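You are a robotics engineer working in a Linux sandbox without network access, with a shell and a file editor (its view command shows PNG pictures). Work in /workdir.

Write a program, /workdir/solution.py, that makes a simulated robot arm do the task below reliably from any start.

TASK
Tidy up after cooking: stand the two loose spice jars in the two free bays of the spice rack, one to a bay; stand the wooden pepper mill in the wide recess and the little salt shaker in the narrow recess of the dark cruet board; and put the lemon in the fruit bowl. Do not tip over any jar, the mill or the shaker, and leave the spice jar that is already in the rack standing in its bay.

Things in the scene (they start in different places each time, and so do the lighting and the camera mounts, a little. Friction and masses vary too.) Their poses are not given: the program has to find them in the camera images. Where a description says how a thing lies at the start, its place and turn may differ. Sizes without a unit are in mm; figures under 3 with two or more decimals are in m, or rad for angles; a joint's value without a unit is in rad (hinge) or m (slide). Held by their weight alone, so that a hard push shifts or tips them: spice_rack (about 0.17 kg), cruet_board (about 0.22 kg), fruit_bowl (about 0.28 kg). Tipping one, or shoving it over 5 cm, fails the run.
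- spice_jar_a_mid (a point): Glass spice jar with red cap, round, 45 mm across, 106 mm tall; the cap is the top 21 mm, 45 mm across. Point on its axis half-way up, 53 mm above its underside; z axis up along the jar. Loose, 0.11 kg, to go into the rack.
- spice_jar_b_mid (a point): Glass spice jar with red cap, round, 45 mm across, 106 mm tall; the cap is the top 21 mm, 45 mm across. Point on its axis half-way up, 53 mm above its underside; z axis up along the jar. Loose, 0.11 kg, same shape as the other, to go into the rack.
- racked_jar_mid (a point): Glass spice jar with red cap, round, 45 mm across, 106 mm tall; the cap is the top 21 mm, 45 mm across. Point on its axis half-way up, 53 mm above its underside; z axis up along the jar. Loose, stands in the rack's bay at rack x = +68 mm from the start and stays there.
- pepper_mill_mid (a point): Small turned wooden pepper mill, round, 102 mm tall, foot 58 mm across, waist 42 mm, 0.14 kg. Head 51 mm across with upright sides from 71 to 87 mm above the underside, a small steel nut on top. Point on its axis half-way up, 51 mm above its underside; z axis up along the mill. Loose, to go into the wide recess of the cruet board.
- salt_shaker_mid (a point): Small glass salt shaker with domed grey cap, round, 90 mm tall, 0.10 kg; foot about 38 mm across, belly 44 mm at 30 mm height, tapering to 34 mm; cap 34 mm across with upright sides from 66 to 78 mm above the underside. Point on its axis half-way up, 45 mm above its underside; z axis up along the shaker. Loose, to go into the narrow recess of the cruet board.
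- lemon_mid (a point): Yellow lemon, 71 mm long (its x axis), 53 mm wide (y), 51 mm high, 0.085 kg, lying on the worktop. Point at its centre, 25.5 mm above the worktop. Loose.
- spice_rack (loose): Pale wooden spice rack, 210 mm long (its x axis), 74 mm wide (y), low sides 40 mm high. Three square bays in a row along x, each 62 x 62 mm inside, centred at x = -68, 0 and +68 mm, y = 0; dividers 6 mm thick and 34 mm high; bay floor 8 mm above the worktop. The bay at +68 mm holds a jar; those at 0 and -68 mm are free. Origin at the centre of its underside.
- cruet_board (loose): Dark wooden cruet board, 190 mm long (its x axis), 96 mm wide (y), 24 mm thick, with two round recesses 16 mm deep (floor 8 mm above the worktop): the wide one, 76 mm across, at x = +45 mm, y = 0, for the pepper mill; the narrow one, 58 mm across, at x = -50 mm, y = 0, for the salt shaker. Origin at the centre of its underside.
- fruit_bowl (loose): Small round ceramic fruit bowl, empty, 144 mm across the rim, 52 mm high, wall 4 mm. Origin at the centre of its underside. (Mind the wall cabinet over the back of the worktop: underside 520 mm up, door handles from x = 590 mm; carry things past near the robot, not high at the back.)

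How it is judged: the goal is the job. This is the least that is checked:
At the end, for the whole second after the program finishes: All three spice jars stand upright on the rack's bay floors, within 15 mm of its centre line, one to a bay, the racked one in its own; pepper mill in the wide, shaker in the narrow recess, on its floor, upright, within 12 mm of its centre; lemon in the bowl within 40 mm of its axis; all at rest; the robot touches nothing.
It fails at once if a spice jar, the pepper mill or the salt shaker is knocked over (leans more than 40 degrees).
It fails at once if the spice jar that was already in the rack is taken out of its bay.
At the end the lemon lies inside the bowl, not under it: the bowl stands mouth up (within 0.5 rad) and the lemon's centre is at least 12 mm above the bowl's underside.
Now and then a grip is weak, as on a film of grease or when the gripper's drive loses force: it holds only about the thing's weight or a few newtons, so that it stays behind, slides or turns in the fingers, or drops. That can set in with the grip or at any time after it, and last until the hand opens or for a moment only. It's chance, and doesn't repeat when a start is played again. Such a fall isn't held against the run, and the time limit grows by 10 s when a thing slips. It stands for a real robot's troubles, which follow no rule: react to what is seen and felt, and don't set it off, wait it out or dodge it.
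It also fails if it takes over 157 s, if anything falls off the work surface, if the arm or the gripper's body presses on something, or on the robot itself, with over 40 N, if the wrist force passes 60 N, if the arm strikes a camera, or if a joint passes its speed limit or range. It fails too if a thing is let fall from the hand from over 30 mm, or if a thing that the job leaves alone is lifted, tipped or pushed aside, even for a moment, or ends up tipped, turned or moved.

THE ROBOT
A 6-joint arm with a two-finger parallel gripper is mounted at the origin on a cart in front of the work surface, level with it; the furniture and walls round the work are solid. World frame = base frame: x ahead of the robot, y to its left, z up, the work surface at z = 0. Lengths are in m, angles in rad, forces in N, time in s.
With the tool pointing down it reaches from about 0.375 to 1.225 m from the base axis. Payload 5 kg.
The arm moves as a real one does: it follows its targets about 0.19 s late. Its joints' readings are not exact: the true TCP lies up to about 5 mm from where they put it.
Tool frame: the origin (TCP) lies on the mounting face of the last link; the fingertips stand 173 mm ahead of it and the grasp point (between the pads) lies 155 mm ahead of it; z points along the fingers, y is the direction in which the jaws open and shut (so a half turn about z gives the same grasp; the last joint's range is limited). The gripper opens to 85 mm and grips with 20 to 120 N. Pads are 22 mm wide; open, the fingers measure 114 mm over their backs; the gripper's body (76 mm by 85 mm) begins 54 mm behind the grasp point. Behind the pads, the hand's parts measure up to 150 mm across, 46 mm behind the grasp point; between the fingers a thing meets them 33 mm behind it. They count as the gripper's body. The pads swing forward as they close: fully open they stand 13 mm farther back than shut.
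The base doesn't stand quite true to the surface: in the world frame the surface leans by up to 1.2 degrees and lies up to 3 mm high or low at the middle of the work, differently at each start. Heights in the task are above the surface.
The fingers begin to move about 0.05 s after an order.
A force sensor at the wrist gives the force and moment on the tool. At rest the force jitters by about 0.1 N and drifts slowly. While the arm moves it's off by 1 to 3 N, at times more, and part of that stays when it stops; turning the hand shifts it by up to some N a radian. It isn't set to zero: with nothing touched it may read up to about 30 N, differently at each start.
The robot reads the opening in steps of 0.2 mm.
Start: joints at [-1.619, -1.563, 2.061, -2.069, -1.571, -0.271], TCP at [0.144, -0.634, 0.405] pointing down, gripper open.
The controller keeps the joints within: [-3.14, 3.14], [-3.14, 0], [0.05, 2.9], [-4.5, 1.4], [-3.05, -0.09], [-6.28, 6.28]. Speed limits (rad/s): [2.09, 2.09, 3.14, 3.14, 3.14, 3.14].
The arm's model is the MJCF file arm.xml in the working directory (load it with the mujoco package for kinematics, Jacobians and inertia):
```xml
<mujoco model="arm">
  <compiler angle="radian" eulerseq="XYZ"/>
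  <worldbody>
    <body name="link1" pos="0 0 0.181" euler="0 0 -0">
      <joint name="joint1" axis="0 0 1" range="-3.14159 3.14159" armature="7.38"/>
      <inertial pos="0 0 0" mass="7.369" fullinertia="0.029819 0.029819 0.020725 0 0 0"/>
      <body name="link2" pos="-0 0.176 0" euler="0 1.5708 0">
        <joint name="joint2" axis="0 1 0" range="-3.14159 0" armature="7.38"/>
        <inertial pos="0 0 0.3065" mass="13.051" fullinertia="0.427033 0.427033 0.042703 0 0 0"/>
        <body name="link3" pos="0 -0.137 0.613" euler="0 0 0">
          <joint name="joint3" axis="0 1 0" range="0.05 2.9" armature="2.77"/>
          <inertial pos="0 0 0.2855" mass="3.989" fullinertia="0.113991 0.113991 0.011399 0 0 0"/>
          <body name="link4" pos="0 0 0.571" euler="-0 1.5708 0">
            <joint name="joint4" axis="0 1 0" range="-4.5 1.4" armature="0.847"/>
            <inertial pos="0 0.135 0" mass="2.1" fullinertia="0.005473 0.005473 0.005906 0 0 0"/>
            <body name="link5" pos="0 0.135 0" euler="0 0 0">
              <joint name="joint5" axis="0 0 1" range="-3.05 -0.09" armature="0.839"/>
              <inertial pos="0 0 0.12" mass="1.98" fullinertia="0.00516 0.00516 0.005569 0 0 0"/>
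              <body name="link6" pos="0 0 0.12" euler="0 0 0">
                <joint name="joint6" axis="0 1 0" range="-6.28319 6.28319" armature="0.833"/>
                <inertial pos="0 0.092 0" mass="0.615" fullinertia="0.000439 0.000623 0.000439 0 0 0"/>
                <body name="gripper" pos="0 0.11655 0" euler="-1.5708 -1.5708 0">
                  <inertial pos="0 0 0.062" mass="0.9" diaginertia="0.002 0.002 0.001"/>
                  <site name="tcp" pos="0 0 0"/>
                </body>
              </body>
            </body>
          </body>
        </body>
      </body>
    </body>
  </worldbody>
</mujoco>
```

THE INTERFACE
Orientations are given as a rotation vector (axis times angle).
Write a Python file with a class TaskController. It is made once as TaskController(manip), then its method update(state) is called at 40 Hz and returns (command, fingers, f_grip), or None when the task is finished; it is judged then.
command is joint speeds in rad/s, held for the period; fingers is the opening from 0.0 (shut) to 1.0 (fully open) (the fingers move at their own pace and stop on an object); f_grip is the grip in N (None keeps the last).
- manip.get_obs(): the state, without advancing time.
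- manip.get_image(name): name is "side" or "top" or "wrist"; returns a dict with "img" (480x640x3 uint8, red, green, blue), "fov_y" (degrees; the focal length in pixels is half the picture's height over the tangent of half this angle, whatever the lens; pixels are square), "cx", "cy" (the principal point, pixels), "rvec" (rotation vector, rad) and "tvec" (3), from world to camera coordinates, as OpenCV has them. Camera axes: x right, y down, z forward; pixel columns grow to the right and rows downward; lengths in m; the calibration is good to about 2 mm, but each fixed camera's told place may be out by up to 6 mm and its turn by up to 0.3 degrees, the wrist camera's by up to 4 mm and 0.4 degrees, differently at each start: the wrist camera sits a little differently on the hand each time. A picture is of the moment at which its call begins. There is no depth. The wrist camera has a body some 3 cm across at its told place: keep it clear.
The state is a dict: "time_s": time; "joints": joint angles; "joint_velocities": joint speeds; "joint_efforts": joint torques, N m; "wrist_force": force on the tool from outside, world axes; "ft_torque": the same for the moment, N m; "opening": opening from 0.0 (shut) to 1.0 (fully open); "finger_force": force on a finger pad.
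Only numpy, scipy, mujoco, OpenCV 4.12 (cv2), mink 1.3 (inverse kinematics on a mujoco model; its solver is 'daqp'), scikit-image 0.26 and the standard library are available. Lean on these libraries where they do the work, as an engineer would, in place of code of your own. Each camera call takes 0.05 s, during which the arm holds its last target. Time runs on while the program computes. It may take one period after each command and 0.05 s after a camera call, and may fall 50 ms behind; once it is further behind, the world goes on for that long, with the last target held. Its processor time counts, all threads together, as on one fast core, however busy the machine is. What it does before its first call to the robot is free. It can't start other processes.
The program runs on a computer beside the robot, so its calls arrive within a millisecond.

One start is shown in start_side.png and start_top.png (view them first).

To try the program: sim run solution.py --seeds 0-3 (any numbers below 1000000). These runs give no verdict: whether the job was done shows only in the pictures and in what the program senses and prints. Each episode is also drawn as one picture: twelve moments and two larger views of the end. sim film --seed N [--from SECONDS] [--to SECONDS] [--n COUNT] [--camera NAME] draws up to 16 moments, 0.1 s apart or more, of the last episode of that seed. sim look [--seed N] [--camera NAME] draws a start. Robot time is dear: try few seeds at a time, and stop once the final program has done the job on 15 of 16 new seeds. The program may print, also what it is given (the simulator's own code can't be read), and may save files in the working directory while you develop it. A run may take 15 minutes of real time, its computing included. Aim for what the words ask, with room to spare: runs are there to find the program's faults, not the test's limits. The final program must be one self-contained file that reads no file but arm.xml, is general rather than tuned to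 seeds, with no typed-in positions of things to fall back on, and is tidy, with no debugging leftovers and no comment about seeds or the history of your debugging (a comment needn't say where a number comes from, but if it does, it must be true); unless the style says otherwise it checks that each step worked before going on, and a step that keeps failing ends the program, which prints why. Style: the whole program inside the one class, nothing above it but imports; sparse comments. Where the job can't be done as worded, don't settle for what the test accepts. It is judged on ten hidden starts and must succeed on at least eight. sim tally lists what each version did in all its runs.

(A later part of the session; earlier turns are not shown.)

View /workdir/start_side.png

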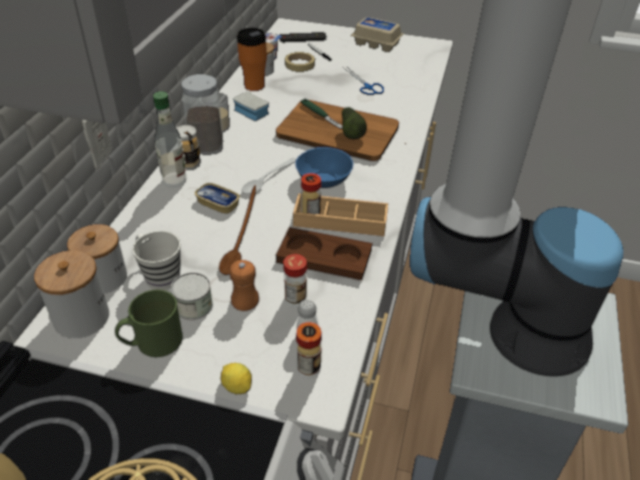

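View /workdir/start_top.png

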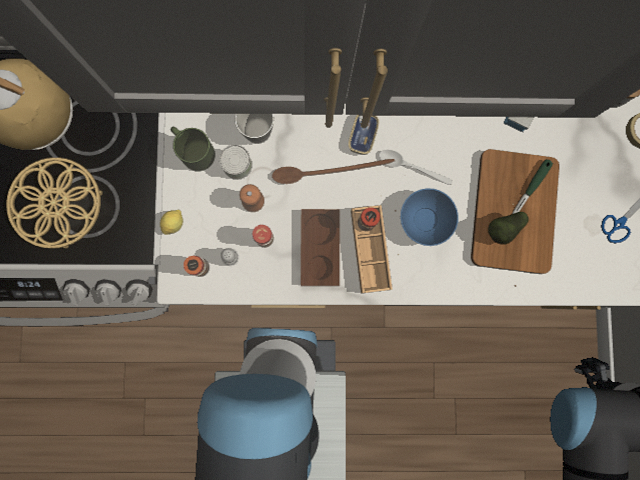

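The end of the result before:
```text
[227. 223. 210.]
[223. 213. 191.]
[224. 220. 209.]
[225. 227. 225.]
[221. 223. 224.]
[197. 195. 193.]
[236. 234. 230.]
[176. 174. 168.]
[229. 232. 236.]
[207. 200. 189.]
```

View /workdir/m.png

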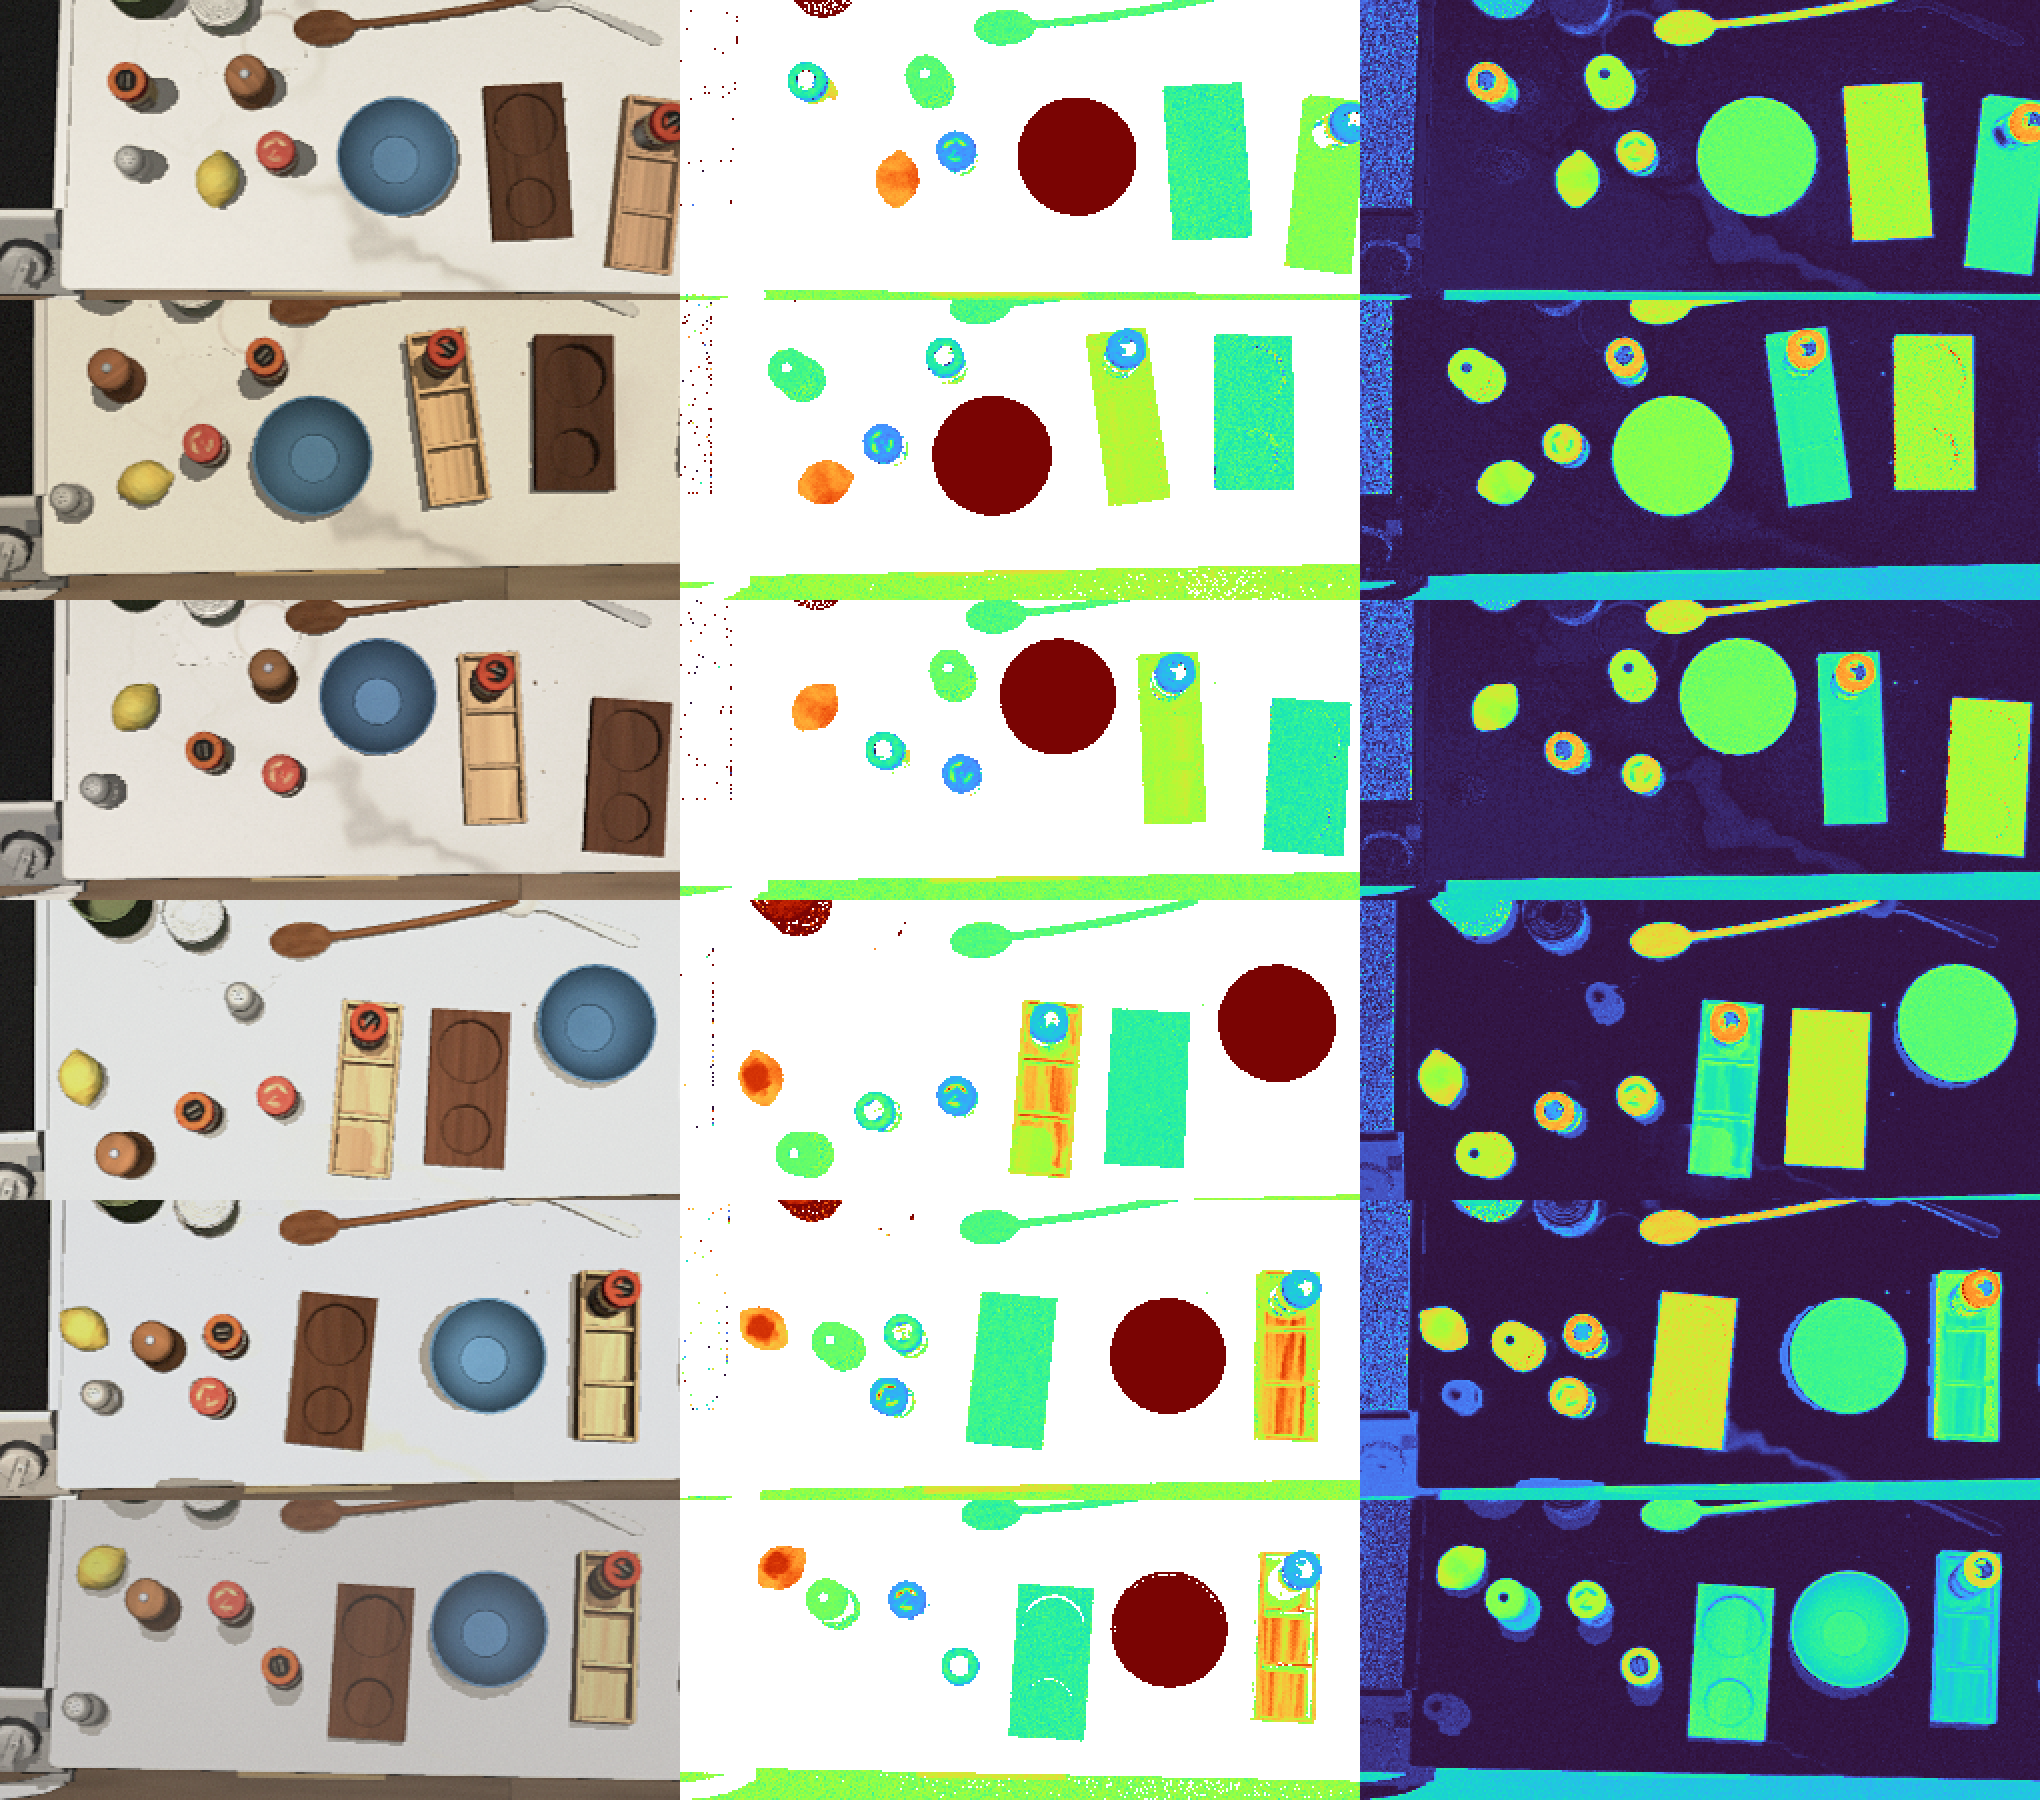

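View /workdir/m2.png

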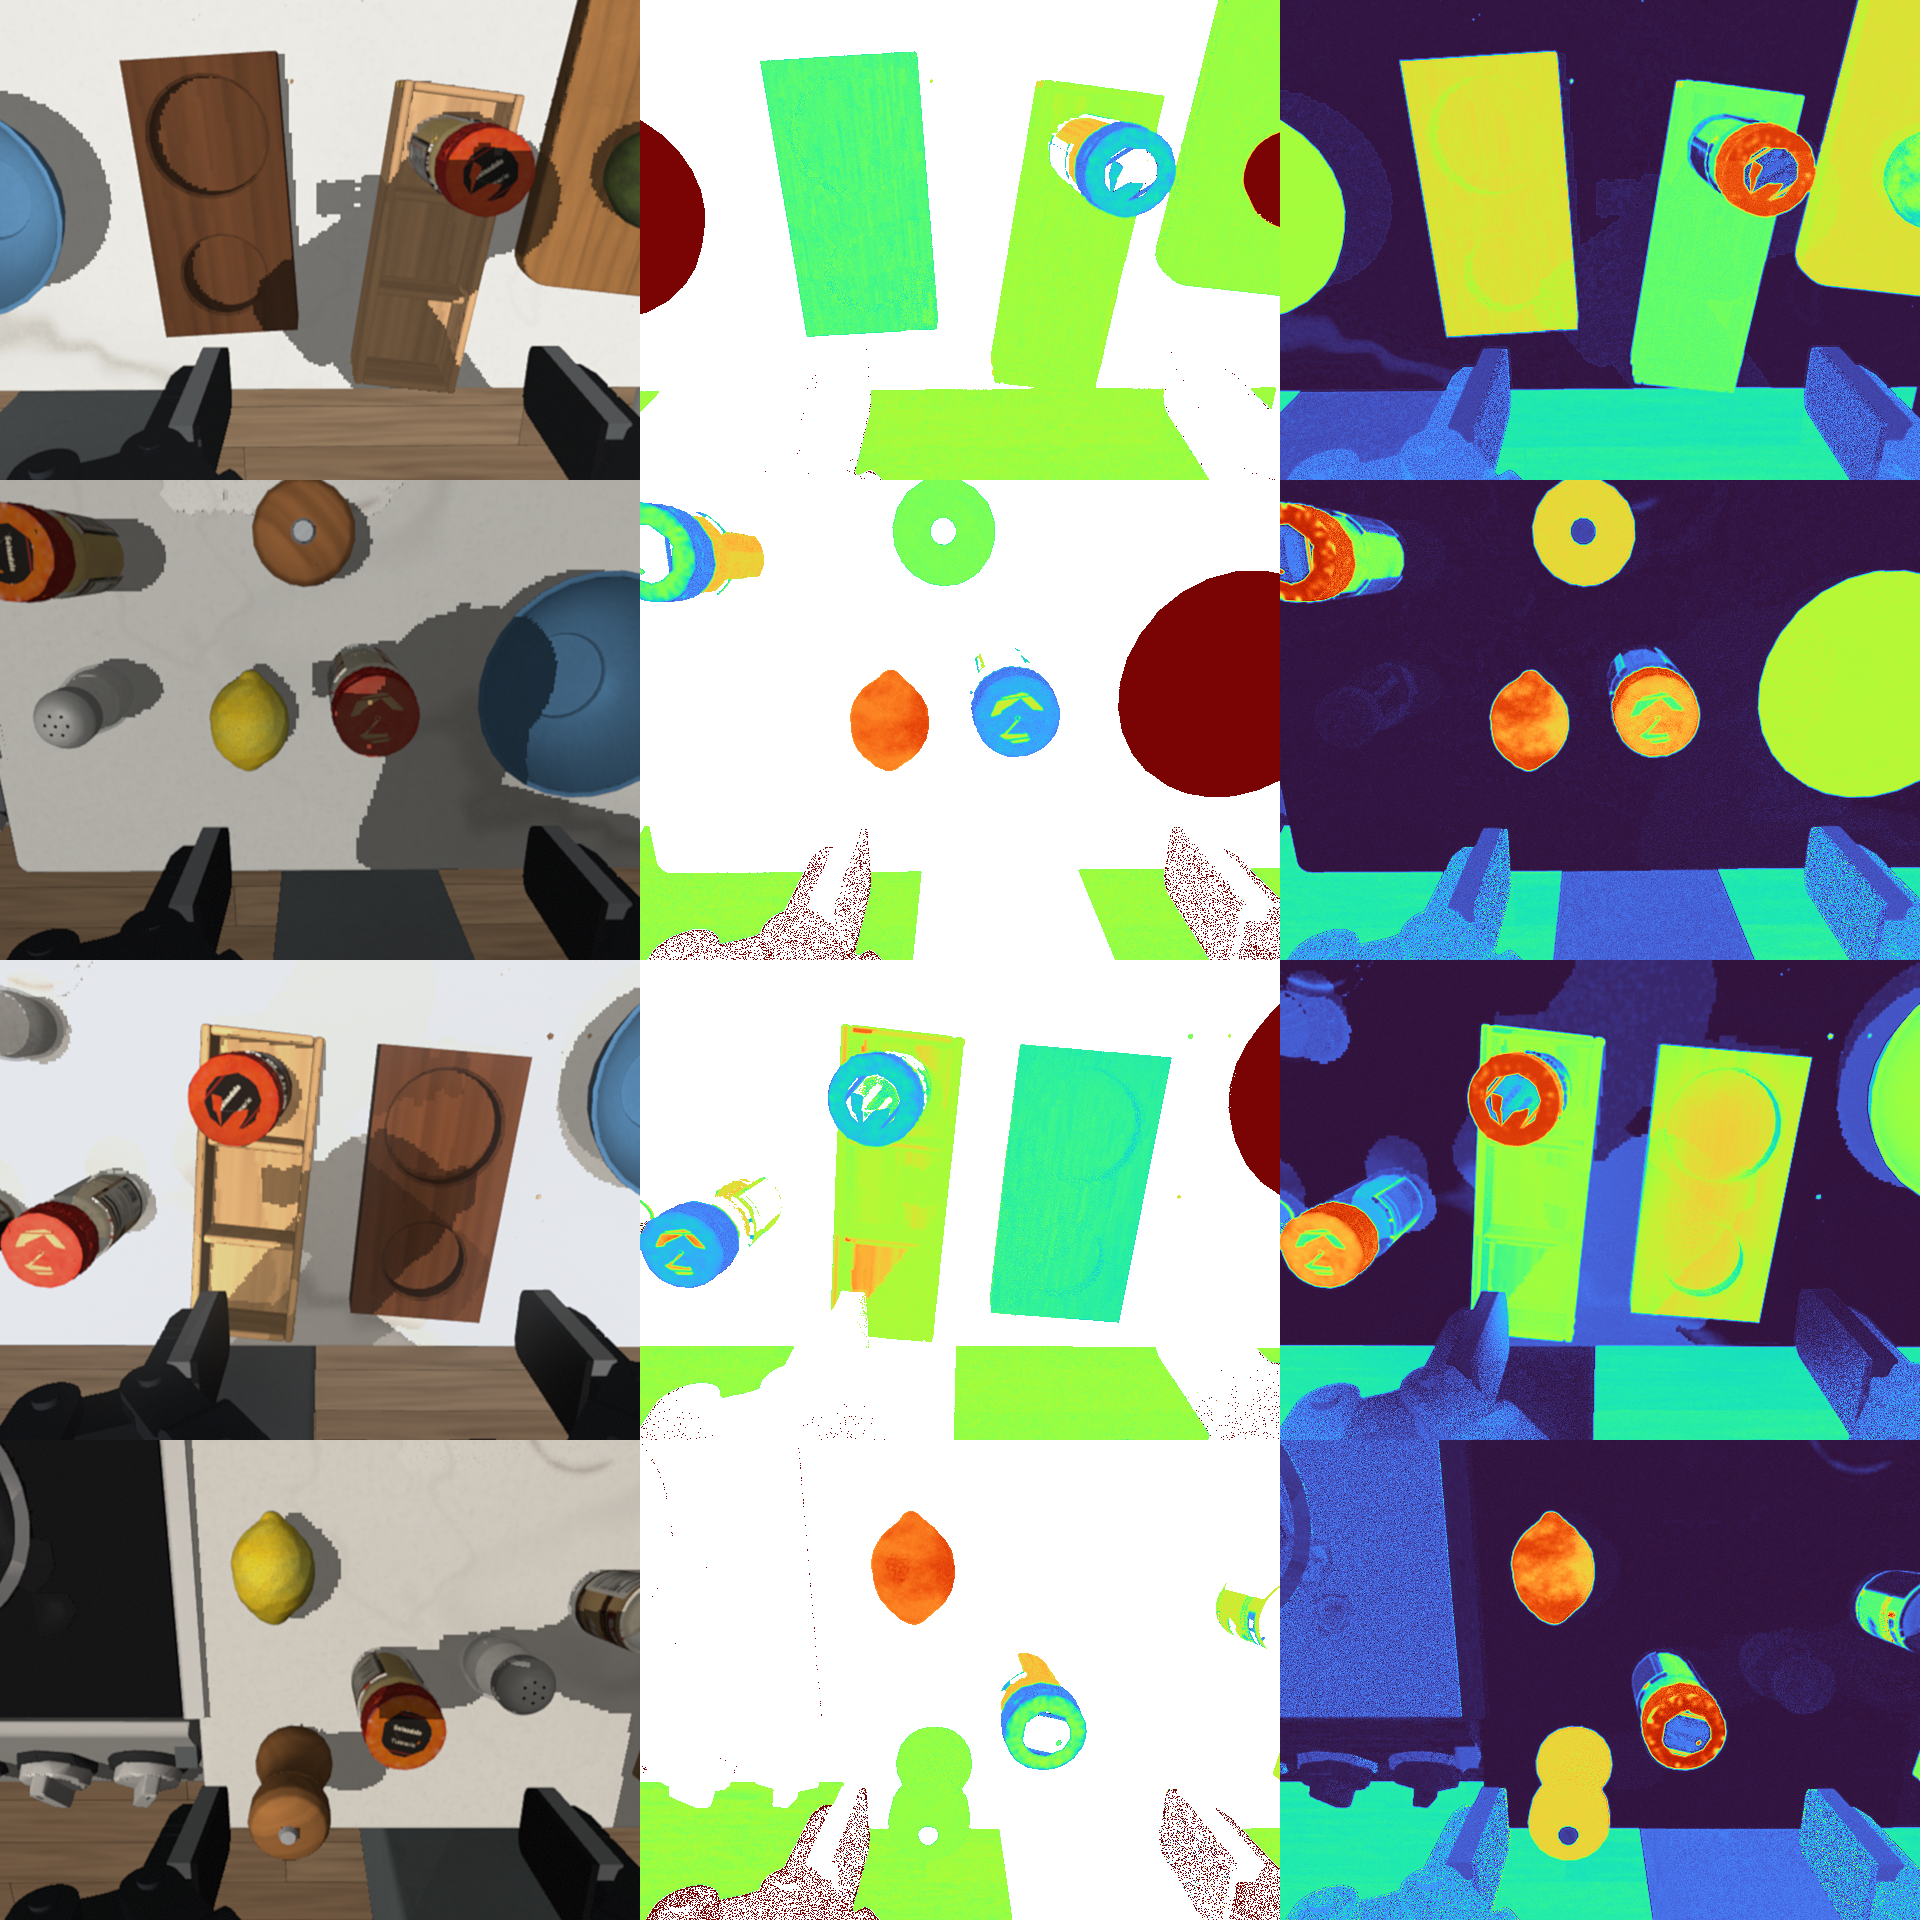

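```bash
cd /workdir; cat > perc.py <<'E'
from types import SimpleNamespace

import cv2
import mink
import mujoco
import numpy as np
from scipy import ndimage, optimize
from scipy.spatial.transform import Rotation


class TaskController:
    """Poses are (x, y, z, yaw) in the worktop's frame; the hand's is that of its grasp point."""

    AREA = np.array([[0.32, -0.54], [0.64, 0.34]])   # corners of the part of the worktop searched
    FLOOR = 0.008                                    # of the bays and recesses

    # ---------------------------------------------------------------- models

    @staticmethod
    def rings(*levels):
        a = np.linspace(0, 2 * np.pi, 48, endpoint=False)
        return np.vstack([np.c_[r * np.cos(a), r * np.sin(a), np.full(48, z)] for r, z in levels])

    @staticmethod
    def box(length, width, height):
        return np.array([[x * length / 2, y * width / 2, z] for x in (-1, 1) for y in (-1, 1) for z in (0, height)])

    def new_thing(self, kind, xy, yaw=0.0):
        """shape: the convex part whose outline is fitted; marks: the points it is located by."""
        lemon = self.rings(*[(0.026 * np.cos(a), 0.033 * np.sin(a)) for a in np.linspace(-1.4, 1.4, 9)])
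        height, radius, grasp, width, shape, marks = {
            "jar": (0.106, 0.0225, 0.086, 0.045, self.rings((0.0225, 0.085), (0.0225, 0.106)), [[0, 0, 0.106]]),
            "mill": (0.102, 0.029, 0.080, 0.051, self.rings((0.0055, 0.097), (0.0055, 0.102)), [[0, 0, 0.102]]),
            "shaker": (0.090, 0.022, 0.077, 0.034, None, [[0, 0, 0.090]]),
            "lemon": (0.051, 0.036, 0.025, 0.053, lemon[:, ::-1] + [0, 0, 0.0255],
                      [[-0.02, 0, 0.0255], [0.02, 0, 0.0255]]),
            "bowl": (0.052, 0.072, None, None, self.rings((0.072, 0.052), (0.035, 0)), [[0, 0, 0.052]]),
            "rack": (0.040, 0.037, None, None, self.box(0.210, 0.074, 0.040), [[-0.068, 0, 0.04], [0.068, 0, 0.04]]),
            "board": (0.024, 0.048, None, None, self.box(0.190, 0.096, 0.024), [[-0.05, 0, 0.024], [0.05, 0, 0.024]]),
        }[kind]
        return SimpleNamespace(kind=kind, pose=np.r_[xy, 0.0, yaw], height=height, radius=radius, grasp=grasp,
                               width=width, shape=shape, marks=np.array(marks, float))

    @staticmethod
    def posed(points, pose):
        c, s = np.cos(pose[3]), np.sin(pose[3])
        return np.asarray(points) @ np.array([[c, s, 0], [-s, c, 0], [0, 0, 1]]) + pose[:3]

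    # ---------------------------------------------------------------- cameras

    def make_view(self, name, shot):
        rgb = shot["img"].astype(np.float32)
        sample = rgb[::4, ::4].reshape(-1, 3)
        black = max(np.percentile(sample.min(1), 1) - 6, 0)
        grey = sample[sample.min(1) > 0.72 * sample.max(1)]
        white = np.median(grey[grey.sum(1) >= np.percentile(grey.sum(1), 60)], 0)
        rgb = (np.maximum(rgb - black, 0) + 2) / (white - black + 2)
        hue, sat, val = cv2.split(cv2.cvtColor(rgb.astype(np.float32), cv2.COLOR_RGB2HSV))
        hue[hue > 300] -= 360
        view = SimpleNamespace(name=name, hue=hue, sat=sat, val=val, centre=np.array([shot["cx"], shot["cy"]]),
                               focal=len(rgb) / 2 / np.tan(np.radians(shot["fov_y"]) / 2),
                               told=(Rotation.from_rotvec(shot["rvec"]).as_matrix(), np.array(shot["tvec"])))
        self.aim(view)
        return view

    def worktop(self):
        """Rotation and shift from the worktop's frame to the robot's."""
        turn, middle = cv2.Rodrigues(np.r_[self.lean[:2], 0])[0], np.r_[self.AREA.mean(0), 0]
        return turn, middle - turn @ middle + [0, 0, self.lean[2]]

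    def aim(self, view):
        (turn, shift), (tilt, rise) = view.told, self.worktop()
        view.turn, view.shift = turn @ tilt, turn @ rise + shift
        if view.name == "wrist":
            skew = cv2.Rodrigues(self.mount[:3])[0]
            view.turn, view.shift = skew @ view.turn, skew @ view.shift + self.mount[3:]

    @staticmethod
    def project(view, points):
        p = points @ view.turn.T + view.shift
        return p[..., :2] / p[..., 2:] * view.focal + view.centre

    @staticmethod
    def unproject(view, pixels, z):
        rays = np.c_[(pixels - view.centre) / view.focal, np.ones(len(pixels))] @ view.turn
        eye = -view.shift @ view.turn
        return eye + rays * ((z - eye[2]) / rays[:, 2])[:, None]

    def flatten(self, view, layer, z, corners, cell):
        """A picture resampled on a level grid at height z: rows along x, columns along y."""
        grid = np.array([[0, cell, corners[0][0]], [cell, 0, corners[0][1]], [0, 0, z]])
        lens = np.array([[view.focal, 0, view.centre[0]], [0, view.focal, view.centre[1]], [0, 0, 1]])
        warp = lens @ (view.turn @ grid + np.outer(view.shift, [0, 0, 1]))
        rows, columns = np.round((corners[1] - corners[0]) / cell).astype(int)
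        return cv2.warpPerspective(layer.astype(np.float32), warp, (columns, rows),
                                   flags=cv2.INTER_LINEAR | cv2.WARP_INVERSE_MAP)

    @staticmethod
    def sample(layer, pixels):
        flat = pixels.reshape(-1, pixels.shape[-2], 2).astype(np.float32)
        return cv2.remap(layer, flat, None, cv2.INTER_LINEAR, borderValue=np.nan).reshape(pixels.shape[:-1])

    # ---------------------------------------------------------------- rough search from above

    def search_top(self, view):
        """Everything but the shaker, to a centimetre or so, by colour and footprint."""
        cell = 0.003
        u, v = np.mgrid[-44:45, -44:45] * cell
        r = np.hypot(u, v)
        cells = np.moveaxis(np.indices(self.flatten(view, view.sat, 0, self.AREA, cell).shape), 0, -1)
        cells = cells * cell + self.AREA[0]
        free = np.ones(cells.shape[:2], bool)

        def tinted(low, high, sat=0.22):
            return (view.hue > low) & (view.hue < high) & (view.sat > sat) & (view.val > 0.08)

        def match(layer, z, inside, outside=None):
            kernel = inside / inside.sum() - (0 if outside is None else outside / outside.sum())
            return cv2.filter2D(self.flatten(view, layer, z, self.AREA, cell), -1, kernel, borderType=cv2.BORDER_CONSTANT)

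        def best(kind, scores, least, yaws=(0.0,)):
            scores = np.where(free, np.reshape(scores, (-1,) + free.shape), -9)
            k, i, j = np.unravel_index(scores.argmax(), scores.shape)
            if self.dbg: print(kind, round(float(scores[k, i, j]), 2), end='; ')
            if scores[k, i, j] < least:
                raise RuntimeError(f"no {kind} to be seen from above")
            thing = self.new_thing(kind, cells[i, j], yaws[k])
            return thing

        def claim(thing):
            free[self.gap(thing, cells) < 0.015] = False
            return thing

        def oblong(kind, layer, z, length, width, yaws, least):
            scores = []
            for yaw in yaws:
                out = np.maximum(abs(u * np.cos(yaw) + v * np.sin(yaw)) - length / 2,
                                 abs(v * np.cos(yaw) - u * np.sin(yaw)) - width / 2)
                scores.append(match(layer, z, out < 0, (out > 0.003) & (out < 0.012)))
            return best(kind, scores, least, yaws)

        yaws = np.radians(np.arange(-90, 90, 3))
        bowl = claim(best("bowl", match(tinted(170, 270), 0.052, r < 0.072, (r > 0.075) & (r < 0.085)), 0.6))
        board = claim(oblong("board", tinted(0, 25), 0.020, 0.190, 0.096, yaws, 0.5))
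        rack = oblong("rack", tinted(22, 70, 0.18), 0.030, 0.210, 0.074, yaws, 0.4)
        caps = match(tinted(-25, 25, 0.5) * view.sat * (view.val > 0.3), 0.106, (r > 0.014) & (r < 0.021), (r > 0.027) & (r < 0.034))
        racked = best("jar", caps * (self.gap(rack, cells) < 0), 0.25)
        racked.pose[2] = self.FLOOR
        claim(rack)
        lemon = claim(best("lemon", match(tinted(40, 75, 0.35), 0.0255, r < 0.027, (r > 0.038) & (r < 0.045)), 0.6))
        wood = match(tinted(14, 38), 0.092, (r > 0.009) & (r < 0.023), (r > 0.04) & (r < 0.046))
        nut = match(view.sat, 0.100, (r > 0.008) & (r < 0.014), r < 0.004)
        mill = claim(best("mill", wood + 2 * nut, 0.9))
        jars = [claim(best("jar", caps, 0.25)) for _ in range(2)]

        if (racked.pose[:2] - rack.pose[:2]) @ [np.cos(rack.pose[3]), np.sin(rack.pose[3])] < 0:
            rack.pose[3] += np.pi
        return bowl, board, rack, racked, lemon, mill, jars

    @staticmethod
    def gap(thing, xy):
        """Level distance from points to the thing's footprint."""
        d = np.asarray(xy) - thing.pose[:2]
        if thing.kind not in ("rack", "board"):
            return np.linalg.norm(d, axis=-1) - thing.radius
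        c, s = np.cos(thing.pose[3]), np.sin(thing.pose[3])
        out = abs(d @ np.array([[c, -s], [s, c]])) - thing.shape.max(0)[:2]
        return np.linalg.norm(np.maximum(out, 0), axis=-1) + np.minimum(out.max(-1), 0)

    # ---------------------------------------------------------------- close sighting

    def outline(self, view, thing, pose, count=72):
        """Evenly spaced model points on the silhouette, with their pixels and outward normals."""
        pixels = self.project(view, self.posed(thing.shape, pose))
        hull = cv2.convexHull(pixels.astype(np.float32), returnPoints=False).ravel()
        hull = np.r_[hull, hull[0]]
        sides = np.diff(pixels[hull], axis=0)
        lengths = np.linalg.norm(sides, axis=1)
        at = np.interp((np.arange(count) + 0.5) / count * lengths.sum(), np.r_[0, lengths.cumsum()], np.arange(len(hull)))
        i, part = at.astype(int), (at % 1)[:, None]
        points = thing.shape[hull[i]] * (1 - part) + thing.shape[hull[i + 1]] * part
        return points, self.project(view, self.posed(points, pose)), sides[i, ::-1] * [1, -1] / lengths[i, None]

    def fit_outline(self, view, thing, pose, reach):
        """The pose at which the silhouette lies on a step in saturation, or None."""
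        sat = cv2.GaussianBlur(view.sat, (0, 0), 1.0) * (-1 if thing.kind == "mill" else 1)
        sat[view.val < 0.07] = np.nan
        _, pixels, normals = self.outline(view, thing, pose)
        centre = self.posed(thing.marks.mean(0), pose)
        span = reach * view.focal / max((view.turn @ centre + view.shift)[2], 0.05)
        shifts = np.mgrid[-15:16, -15:16].reshape(2, -1).T * span / 15
        band = normals * max(span / 10, 2 if thing.kind == "mill" else 4)
        moved = pixels + shifts[:, None]
        steps = np.nan_to_num(self.sample(sat, moved - band) - self.sample(sat, moved + band))
        shift = shifts[np.minimum(steps, 0.6).sum(1).argmax()]
        pose = pose + np.r_[self.unproject(view, self.project(view, centre[None]) + shift, centre[2])[0] - centre, 0]
        start = pose.copy()
        stiffness = np.array([0, 0, 3 / 0.005 if thing.kind == "mill" else 1 / 0.005, 1.0])
        for width in (12, 8, 4) if len(thing.marks) > 1 else (6, 4):
            points, pixels, normals = self.outline(view, thing, pose)
            offsets = np.arange(-width - 1, width + 1.1, 0.5)
            profile = self.sample(sat, pixels[:, None] + offsets[:, None] * normals[:, None])
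            drop = np.nan_to_num(profile[:, :-4] - profile[:, 4:])
            good = drop.max(1) > 0.1
            if good.sum() < 24:
                return None
            edges = (pixels + offsets[2:-2][drop.argmax(1), None] * normals)[good]
            points, normals = points[good], normals[good]

            def misfit(p):
                across = ((self.project(view, self.posed(points, p)) - edges) * normals).sum(1)
                return np.r_[across, (p - start) * stiffness]

            fit = optimize.least_squares(misfit, pose, loss="cauchy", x_scale=[1e-3, 1e-3, 1e-3, 1e-2], max_nfev=12)
            pose = fit.x
        on = abs(fit.fun[:-4]) < (3.0 if thing.kind == "lemon" else 1.8)
        spread = np.linalg.eigvalsh(normals[on].T @ normals[on])[0]
        view.log.append((thing.kind, pose, edges, on))
        return pose if on.sum() >= (50 if thing.kind == "mill" else 32) and spread > 5 else None

    def find_holes(self, view, z, corners):
        """The middle of the seven holes in the shaker's cap, or None."""
        cell = 0.0004
        flat = np.log(self.flatten(view, view.val, z, corners, cell) + 0.02)
        fine = cv2.GaussianBlur(flat, (0, 0), 1.0)
        spots = cv2.morphologyEx(fine, cv2.MORPH_BLACKHAT, cv2.getStructuringElement(cv2.MORPH_ELLIPSE, (11, 11)))
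        wide = np.pad(cv2.dilate(spots, np.ones((3, 3))), 20)
        rows, columns = np.nonzero((spots > 0.12) & (spots == wide[20:-20, 20:-20]))
        if not len(rows):
            return None
        a = np.radians(np.arange(0, 360, 5)).reshape(6, 12)

        def around(radius, turn):
            di, dj = (np.round(radius / cell * f(a + turn)).astype(int) for f in (np.cos, np.sin))
            return wide[rows[:, None, None] + 20 + di, columns[:, None, None] + 20 + dj]

        scores = np.minimum(around(self.HR, 0).min(1), spots[rows, columns, None]) - np.median(around(self.HR, np.pi / 6), 1)
        k = scores.max(1).argmax()
        view.hs = scores.max()
        if scores.max() < 0.1:
            return None
        return np.r_[corners[0] + np.array([rows[k], columns[k]]) * cell, z]

    def sight(self, view, thing, reach, pose=None):
        """Pixels of the thing's marks, looked for within reach of the pose, or None."""
        pose = thing.pose if pose is None else pose
        marks = self.posed(thing.marks, pose)
        if np.any(abs(self.project(view, marks.mean(0)) - view.centre) > [310, 235]):
            return None
        if thing.kind == "shaker":
            found = self.find_holes(view, marks[0, 2], pose[:2] + np.outer([-1, 1], [reach + 0.01] * 2))
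            return None if found is None else self.project(view, found[None])
        found = self.fit_outline(view, thing, pose, reach)
        return None if found is None else self.project(view, self.posed(thing.marks, found))

    def pose_from(self, view, thing, pixels, z):
        points = self.unproject(view, pixels, z + thing.marks[0, 2])
        along = points[-1] - points[0]
        return np.r_[points[:, :2].mean(0), z, np.arctan2(along[1], along[0])]

    def calibrate(self, things, sightings):
        """Fits the wrist camera's mount, the worktop's lean and all poses to the sightings together."""
        spread = np.r_[[0.004] * 3, [0.0025] * 3, 0.012, 0.012, 0.004]
        views = {id(view): view for _, view, _ in sightings}.values()
        start = np.array([t.pose[[0, 1, 3]] for t in things]).ravel()

        def misfit(x):
            self.mount, self.lean = x[:6], x[6:9]
            for view in views:
                self.aim(view)
            for thing, pose in zip(things, x[9:].reshape(-1, 3)):
                thing.pose[[0, 1, 3]] = pose
            errors = [(self.project(view, self.posed(thing.marks, thing.pose)) - pixels).ravel()
                      * (0.3 if thing.kind == "lemon" else 1) for thing, view, pixels in sightings]
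            return np.concatenate(errors + [x[:9] / spread, x[9:] - start])

        x = np.r_[self.mount, self.lean, start]
        for loss in ("soft_l1", "cauchy"):
            x = optimize.least_squares(misfit, x, loss=loss, f_scale=1.5, x_scale="jac", max_nfev=20, ftol=1e-4).x
        return misfit(x)[:-len(x)]
E
cat > t1.py <<'E'
import pickle,time,sys
from perc import *
np.set_printoptions(precision=4,suppress=True,linewidth=200)
def mk():
    c=TaskController();c.mount=np.zeros(6);c.lean=np.zeros(3);c.dbg=True;c.HR=.0065;return c
for i in range(8):
    c=mk();t=time.time();v=c.make_view('top',pickle.load(open(f'data/s{i}.pkl','rb'))['top']);r=c.search_top(v);print(time.time()-t)
for k in (0,2,4,6):
    c=mk();S,L=pickle.load(open(f'data/w{k}.pkl','rb'))
    bowl, board, rack, racked, lemon, mill, jars=c.search_top(c.make_view('top',S[0]));print()
    T=[bowl, board, rack, racked, lemon, mill]+jars;P0=[t.pose.copy() for t in T]
    V=[c.make_view('wrist',s) for s in S[2:10]];ob=[];ims=[];sh=None
    t0=time.time()
    for v,s in zip(V,S[2:10]):
        v.log=[];im=s['img'].copy()
        for t in T:
            px=c.sight(v,t,.02)
            if px is not None:
                ob.append((t,v,px))
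                for p in px:cv2.drawMarker(im,tuple(p.astype(int)),(0,255,0))
        v.hs=0;h=c.find_holes(v,.09,c.AREA);print('holes',round(float(v.hs),2),h)
        if h is not None:
            if sh is None: sh=c.new_thing('shaker',h[:2]);T.append(sh);P0.append(sh.pose.copy())
            ob.append((sh,v,c.project(v,h[None])));cv2.drawMarker(im,tuple(ob[-1][2][0].astype(int)),(0,255,0))
        for kind,pose,e,on in v.log:
            for p,o in zip(e,on):cv2.circle(im,tuple(np.round(p).astype(int)),2,(0,255,0) if o else (255,0,255),-1)
        ims.append(im)
    t1=time.time();r=c.calibrate(T,ob);print('time',t1-t0,time.time()-t1)
    print('mount',c.mount,'lean',c.lean,'rms',r.std(),len(r));print(np.round(r,1))
    for t,p in zip(T,P0):print(t.kind,t.pose,t.pose-p,sum(o[0] is t for o in ob))
    cv2.imwrite(f'o{k}.png',np.vstack([np.hstack((ims+[0*im])[j:j+3]) for j in (0,3,6)])[...,::-1])
E
python t1.py
```

```text
bowl 0.98; board 0.97; rack 0.79; jar 0.74; lemon 0.97; mill 1.89; jar 0.69; jar 0.6; 0.6809883117675781
bowl 0.98; board 0.95; rack 0.85; jar 0.72; lemon 0.98; mill 1.74; jar 0.66; jar 0.6; 0.6733155250549316
bowl 0.97; board 0.97; rack 0.85; jar 0.73; lemon 0.99; mill 1.92; jar 0.68; jar 0.59; 0.6427476406097412
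bowl 0.97; board 0.98; rack 0.84; jar 0.74; lemon 0.98; mill 1.84; jar 0.7; jar 0.6; 0.6527059078216553
bowl 0.97; board 0.97; rack 0.86; jar 0.76; lemon 0.97; mill 1.96; jar 0.66; jar 0.63; 0.6514544486999512
bowl 0.96; board 0.96; rack 0.8; jar 0.75; lemon 0.96; mill 2.12; jar 0.69; jar 0.63; 0.6540966033935547
bowl 0.98; board 0.96; rack 0.81; jar 0.62; lemon 0.98; mill 1.85; jar 0.59; jar 0.5; 0.6499099731445312
bowl 0.98; board 0.97; rack 0.8; jar 0.73; lemon 0.99; mill 2.05; jar 0.7; jar 0.62; 0.6519467830657959
bowl 0.98; board 0.97; rack 0.79; jar 0.74; lemon 0.97; mill 1.89; jar 0.69; jar 0.6; 
holes 0.06 None
holes 0.02 None
holes 0.63 [0.4612 0.212  0.09  ]
holes 0.53 [0.4616 0.2084 0.09  ]
holes 0.52 [0.4724 0.2116 0.09  ]
holes 0.04 None
holes 0.02 None
holes 0.11 [ 0.4984 -0.3836  0.09  ]
time 1.1852247714996338 1.1701991558074951
mount [-0.0016 -0.0017 -0.0031  0.0016  0.0029 -0.0004] lean [ 0.0101 -0.0065  0.0029] rms 121.71766661411554 80
[   0.7    0.4    0.6    0.    -0.     0.5    0.    -0.3    0.1    0.3    0.2   -0.    -0.4    0.2   -0.2   -0.2    0.1    0.1    0.2    0.1   -0.1    0.1    0.1   -0.2   -0.7    0.2    0.     0.8
   -1.3   -0.1   -0.1   -0.     0.2   -0.    -0.    -0.4    0.2   -0.2    0.1   -0.3    0.1   -0.3    0.3    0.    -0.3    0.1    0.3   -1.    -0.5   -0.1    0.1    0.    -0.3   -0.4   -0.3   -0.4
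    0.4   -0.3   -0.3   -0.1    0.4    0.1   -0.2   -0.2   -0.1    0.7   -0.1    0.3    0.8   -0.4    0.6    0.2   -0.5   -0.    -0.1    0.9    0.1    0.4 1093.9  -47.7]
bowl [ 0.4758 -0.1032  0.      0.    ] [-0.0002 -0.0012  0.      0.    ] 4
board [ 0.4727 -0.2647  0.      0.0569] [-0.0033 -0.0037  0.      0.0045] 4
rack [ 0.445  -0.4083  0.     -0.1282] [-0.001  -0.0033  0.     -0.0235] 1
jar [ 0.51   -0.4149  0.008  -0.    ] [-0.002  -0.0009  0.     -0.    ] 2
lemon [ 0.4485  0.1132  0.     -0.0475] [-0.0035 -0.0008  0.     -0.0475] 4
mill [0.5659 0.0745 0.     0.    ] [-0.0001 -0.0005  0.      0.    ] 4
jar [0.5561 0.2104 0.     0.    ] [-0.0009  0.0004  0.      0.    ] 3
jar [ 0.4767  0.0378  0.     -0.    ] [-0.0023 -0.0012  0.     -0.    ] 3
shaker [0.4677 0.2106 0.     0.    ] [ 0.0065 -0.0014  0.      0.    ] 6
bowl 0.97; board 0.97; rack 0.85; jar 0.73; lemon 0.99; mill 1.92; jar 0.68; jar 0.59; 
holes 0.05 None
holes 0.04 None
holes 0.56 [0.458  0.0952 0.09  ]
holes 0.43 [0.4572 0.094  0.09  ]
holes 0.53 [0.466 0.098 0.09 ]
holes 0.56 [0.4664 0.0988 0.09  ]
holes 0.07 None
holes 0.06 None
time 1.1273396015167236 0.8842289447784424
mount [0.0016 0.0036 0.0029 0.0007 0.0039 0.0009] lean [ 0.0106 -0.0036 -0.0007] rms 0.617369939253018 92
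[ 0.   0.1  0.3  0.7  0.4 -0.4 -0.5  0.1 -0.4 -0.5 -0.2  1.  -0.1  0.  -0.3  0.2 -0.2  2.8 -0.4  0.3  0.3  0.  -0.5 -0.3 -0.1  0.  -0.   0.   0.4  0.3  0.1 -0.1 -0.4 -0.2  0.5 -0.2  0.2 -0.8  0.6
  0.  -0.  -0.7 -0.  -0.7  0.4 -0.4 -0.7 -0.2  0.1 -0.4 -0.3  1.   0.7 -0.1 -0.  -0.3 -0.  -0.3 -0.5  0.1 -0.1  1.9 -0.1 -0.2 -0.6 -0.4  0.7  0.1  1.1 -0.6 -0.2  0.3  0.1 -0.3  0.1 -0.3  0.3 -0.7
  0.4 -0.   0.2  0.3 -0.6  3.  -0.2  0.5  0.   0.1 -0.3 -0.2 -0.7  0.7]
bowl [ 0.5129 -0.3667  0.      0.    ] [-0.0021 -0.0037  0.      0.    ] 2
board [ 0.4953 -0.2223  0.     -0.1181] [-0.0017 -0.0033  0.     -0.0133] 4
rack [ 0.4647 -0.0768  0.     -0.1079] [-0.0023 -0.0018  0.     -0.0032] 4
jar [ 0.5333 -0.085   0.008  -0.    ] [-0.0027 -0.001   0.     -0.    ] 3
lemon [ 0.5228  0.2464  0.     -0.0306] [-0.0042 -0.0026  0.     -0.0306] 4
mill [0.3776 0.2357 0.     0.    ] [-0.0024 -0.0013  0.      0.    ] 3
jar [ 0.4452  0.1714  0.     -0.    ] [-0.0038  0.0004  0.     -0.    ] 4
jar [0.5001 0.021  0.     0.    ] [-0.0029  0.      0.      0.    ] 3
shaker [0.4624 0.0976 0.     0.    ] [0.0044 0.0024 0.     0.    ] 7
bowl 0.97; board 0.97; rack 0.86; jar 0.76; lemon 0.97; mill 1.96; jar 0.66; jar 0.63; 
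holes 0.03 None
holes 0.12 [ 0.5492 -0.1024  0.09  ]
holes 0.55 [0.562  0.0576 0.09  ]
holes 0.08 None
holes 0.31 [0.5628 0.0592 0.09  ]
holes 0.33 [0.562  0.0588 0.09  ]
holes 0.06 None
holes 0.03 None
time 1.2789092063903809 1.4100959300994873
mount [-0.0001  0.0028 -0.005  -0.0003  0.0003 -0.    ] lean [-0.0103  0.0196 -0.0001] rms 35.01985531844033 82
[   0.1    0.1    0.1    0.8    0.5   -0.9   -0.     0.4   -0.3   -0.9    0.3    1.2    0.6   -0.     0.     0.1   -0.1    0.7 -318.1  -26.8   -0.8    4.6   -0.6    0.7    0.6   -0.1   -0.3   -0.2
    0.5   -0.2   -0.     0.8   -0.1    0.2   -0.1   -2.    -0.2   -0.2   -0.1   -0.3   -0.4   -0.9    0.3   -0.4    0.4   -0.5   -0.3   -0.3    0.1   -0.9   -1.1    0.     1.1   -0.6   -0.5    0.5
    0.4    2.5    0.5   -0.6    0.9   -0.1   -0.3    0.5   -1.1   -0.5   -0.4   -0.2   -0.    -0.1    0.2   -0.2   -0.8    1.4   -0.9    0.4    0.     0.     0.7   -0.4    0.     0.4]
bowl [ 0.5193 -0.3686  0.     -0.    ] [ 0.0073 -0.0056  0.     -0.    ] 2
board [ 0.4486 -0.2141  0.     -0.0883] [ 0.0056 -0.0041  0.      0.0165] 4
rack [ 0.4506 -0.0904  0.     -0.1136] [ 0.0076 -0.0034  0.     -0.0089] 4
jar [ 0.52   -0.0955  0.008   0.    ] [ 0.005  -0.0055  0.      0.    ] 3
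lemon [0.4743 0.2559 0.     0.1797] [ 0.0043 -0.0021  0.      0.1797] 3
mill [ 0.3786  0.1999  0.     -0.    ] [ 0.0046 -0.0011  0.     -0.    ] 3
jar [ 0.4244  0.1077  0.     -0.    ] [ 0.0054 -0.0003  0.     -0.    ] 4
jar [0.4395 0.0143 0.     0.    ] [ 0.0055 -0.0037  0.      0.    ] 3
shaker [0.5617 0.0565 0.     0.    ] [0.0125 0.1589 0.     0.    ] 4
bowl 0.98; board 0.96; rack 0.81; jar 0.62; lemon 0.98; mill 1.85; jar 0.59; jar 0.5; 
holes 0.13 [ 0.5252 -0.3516  0.09  ]
holes 0.03 None
holes 0.15 [0.4264 0.0144 0.09  ]
holes 0.37 [0.382  0.2548 0.09  ]
holes 0.65 [0.3888 0.2588 0.09  ]
holes 0.07 None
holes 0.13 [ 0.5212 -0.3352  0.09  ]
holes 0.12 [ 0.4436 -0.3524  0.09  ]
time 0.9469935894012451 0.8183050155639648
mount [-0.0062 -0.0062  0.001   0.0035  0.0002 -0.0018] lean [ 0.0125 -0.015   0.0008] rms 182.72671158330314 78
[   -0.4    -1.2    -0.6    -2.9    -0.6     0.1     0.3    -0.5   -53.3   174.4    -4.9    -0.1    -0.3    -1.     -0.1     0.1     1.3    -1.1    -4.9    -0.1    -4.1     1.8    -0.4     0.2
    -0.1    -0.3     0.2     0.2   575.2    -0.3    -0.4    -0.4     0.6     0.3     1.3     1.4    -0.      0.4   981.1   -67.7    -0.5    -0.5     1.6     0.3     0.1     0.3     0.2     0.7
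 -1113.1    77.9     3.7    -1.4     1.3    -1.4     0.7     1.1     0.8    -0.6     0.9     1.7     3.8    -1.7    -1.3     0.5    -0.8     0.2    -0.5  -160.     -0.4    -0.1    -0.6     0.4
    -0.5    -0.7     0.9    -1.6    63.1   -27.5]
bowl [ 0.4935 -0.2342  0.     -0.    ] [ 0.0025  0.0028  0.     -0.    ] 4
board [ 0.4524 -0.0934  0.     -0.0457] [ 0.0004 -0.0004  0.      0.0067] 4
rack [ 0.4887 -0.3835  0.     -0.0297] [ 0.0007 -0.0025  0.     -0.0297] 2
jar [ 0.5614 -0.3822  0.008  -0.    ] [ 0.0014  0.0018  0.     -0.    ] 2
lemon [ 0.5607  0.2474  0.     -0.4792] [-0.0023  0.0044  0.     -0.4792] 2
mill [ 0.5185  0.1768  0.     -0.    ] [ 0.0035  0.0028  0.     -0.    ] 4
jar [ 0.4404  0.0142  0.     -0.    ] [ 0.0034  0.0022  0.     -0.    ] 3
jar [0.5183 0.0788 0.     0.    ] [0.0033 0.0038 0.     0.    ] 4
shaker [ 0.429  -0.3199  0.      0.    ] [-0.0962  0.0317  0.      0.    ] 6
```

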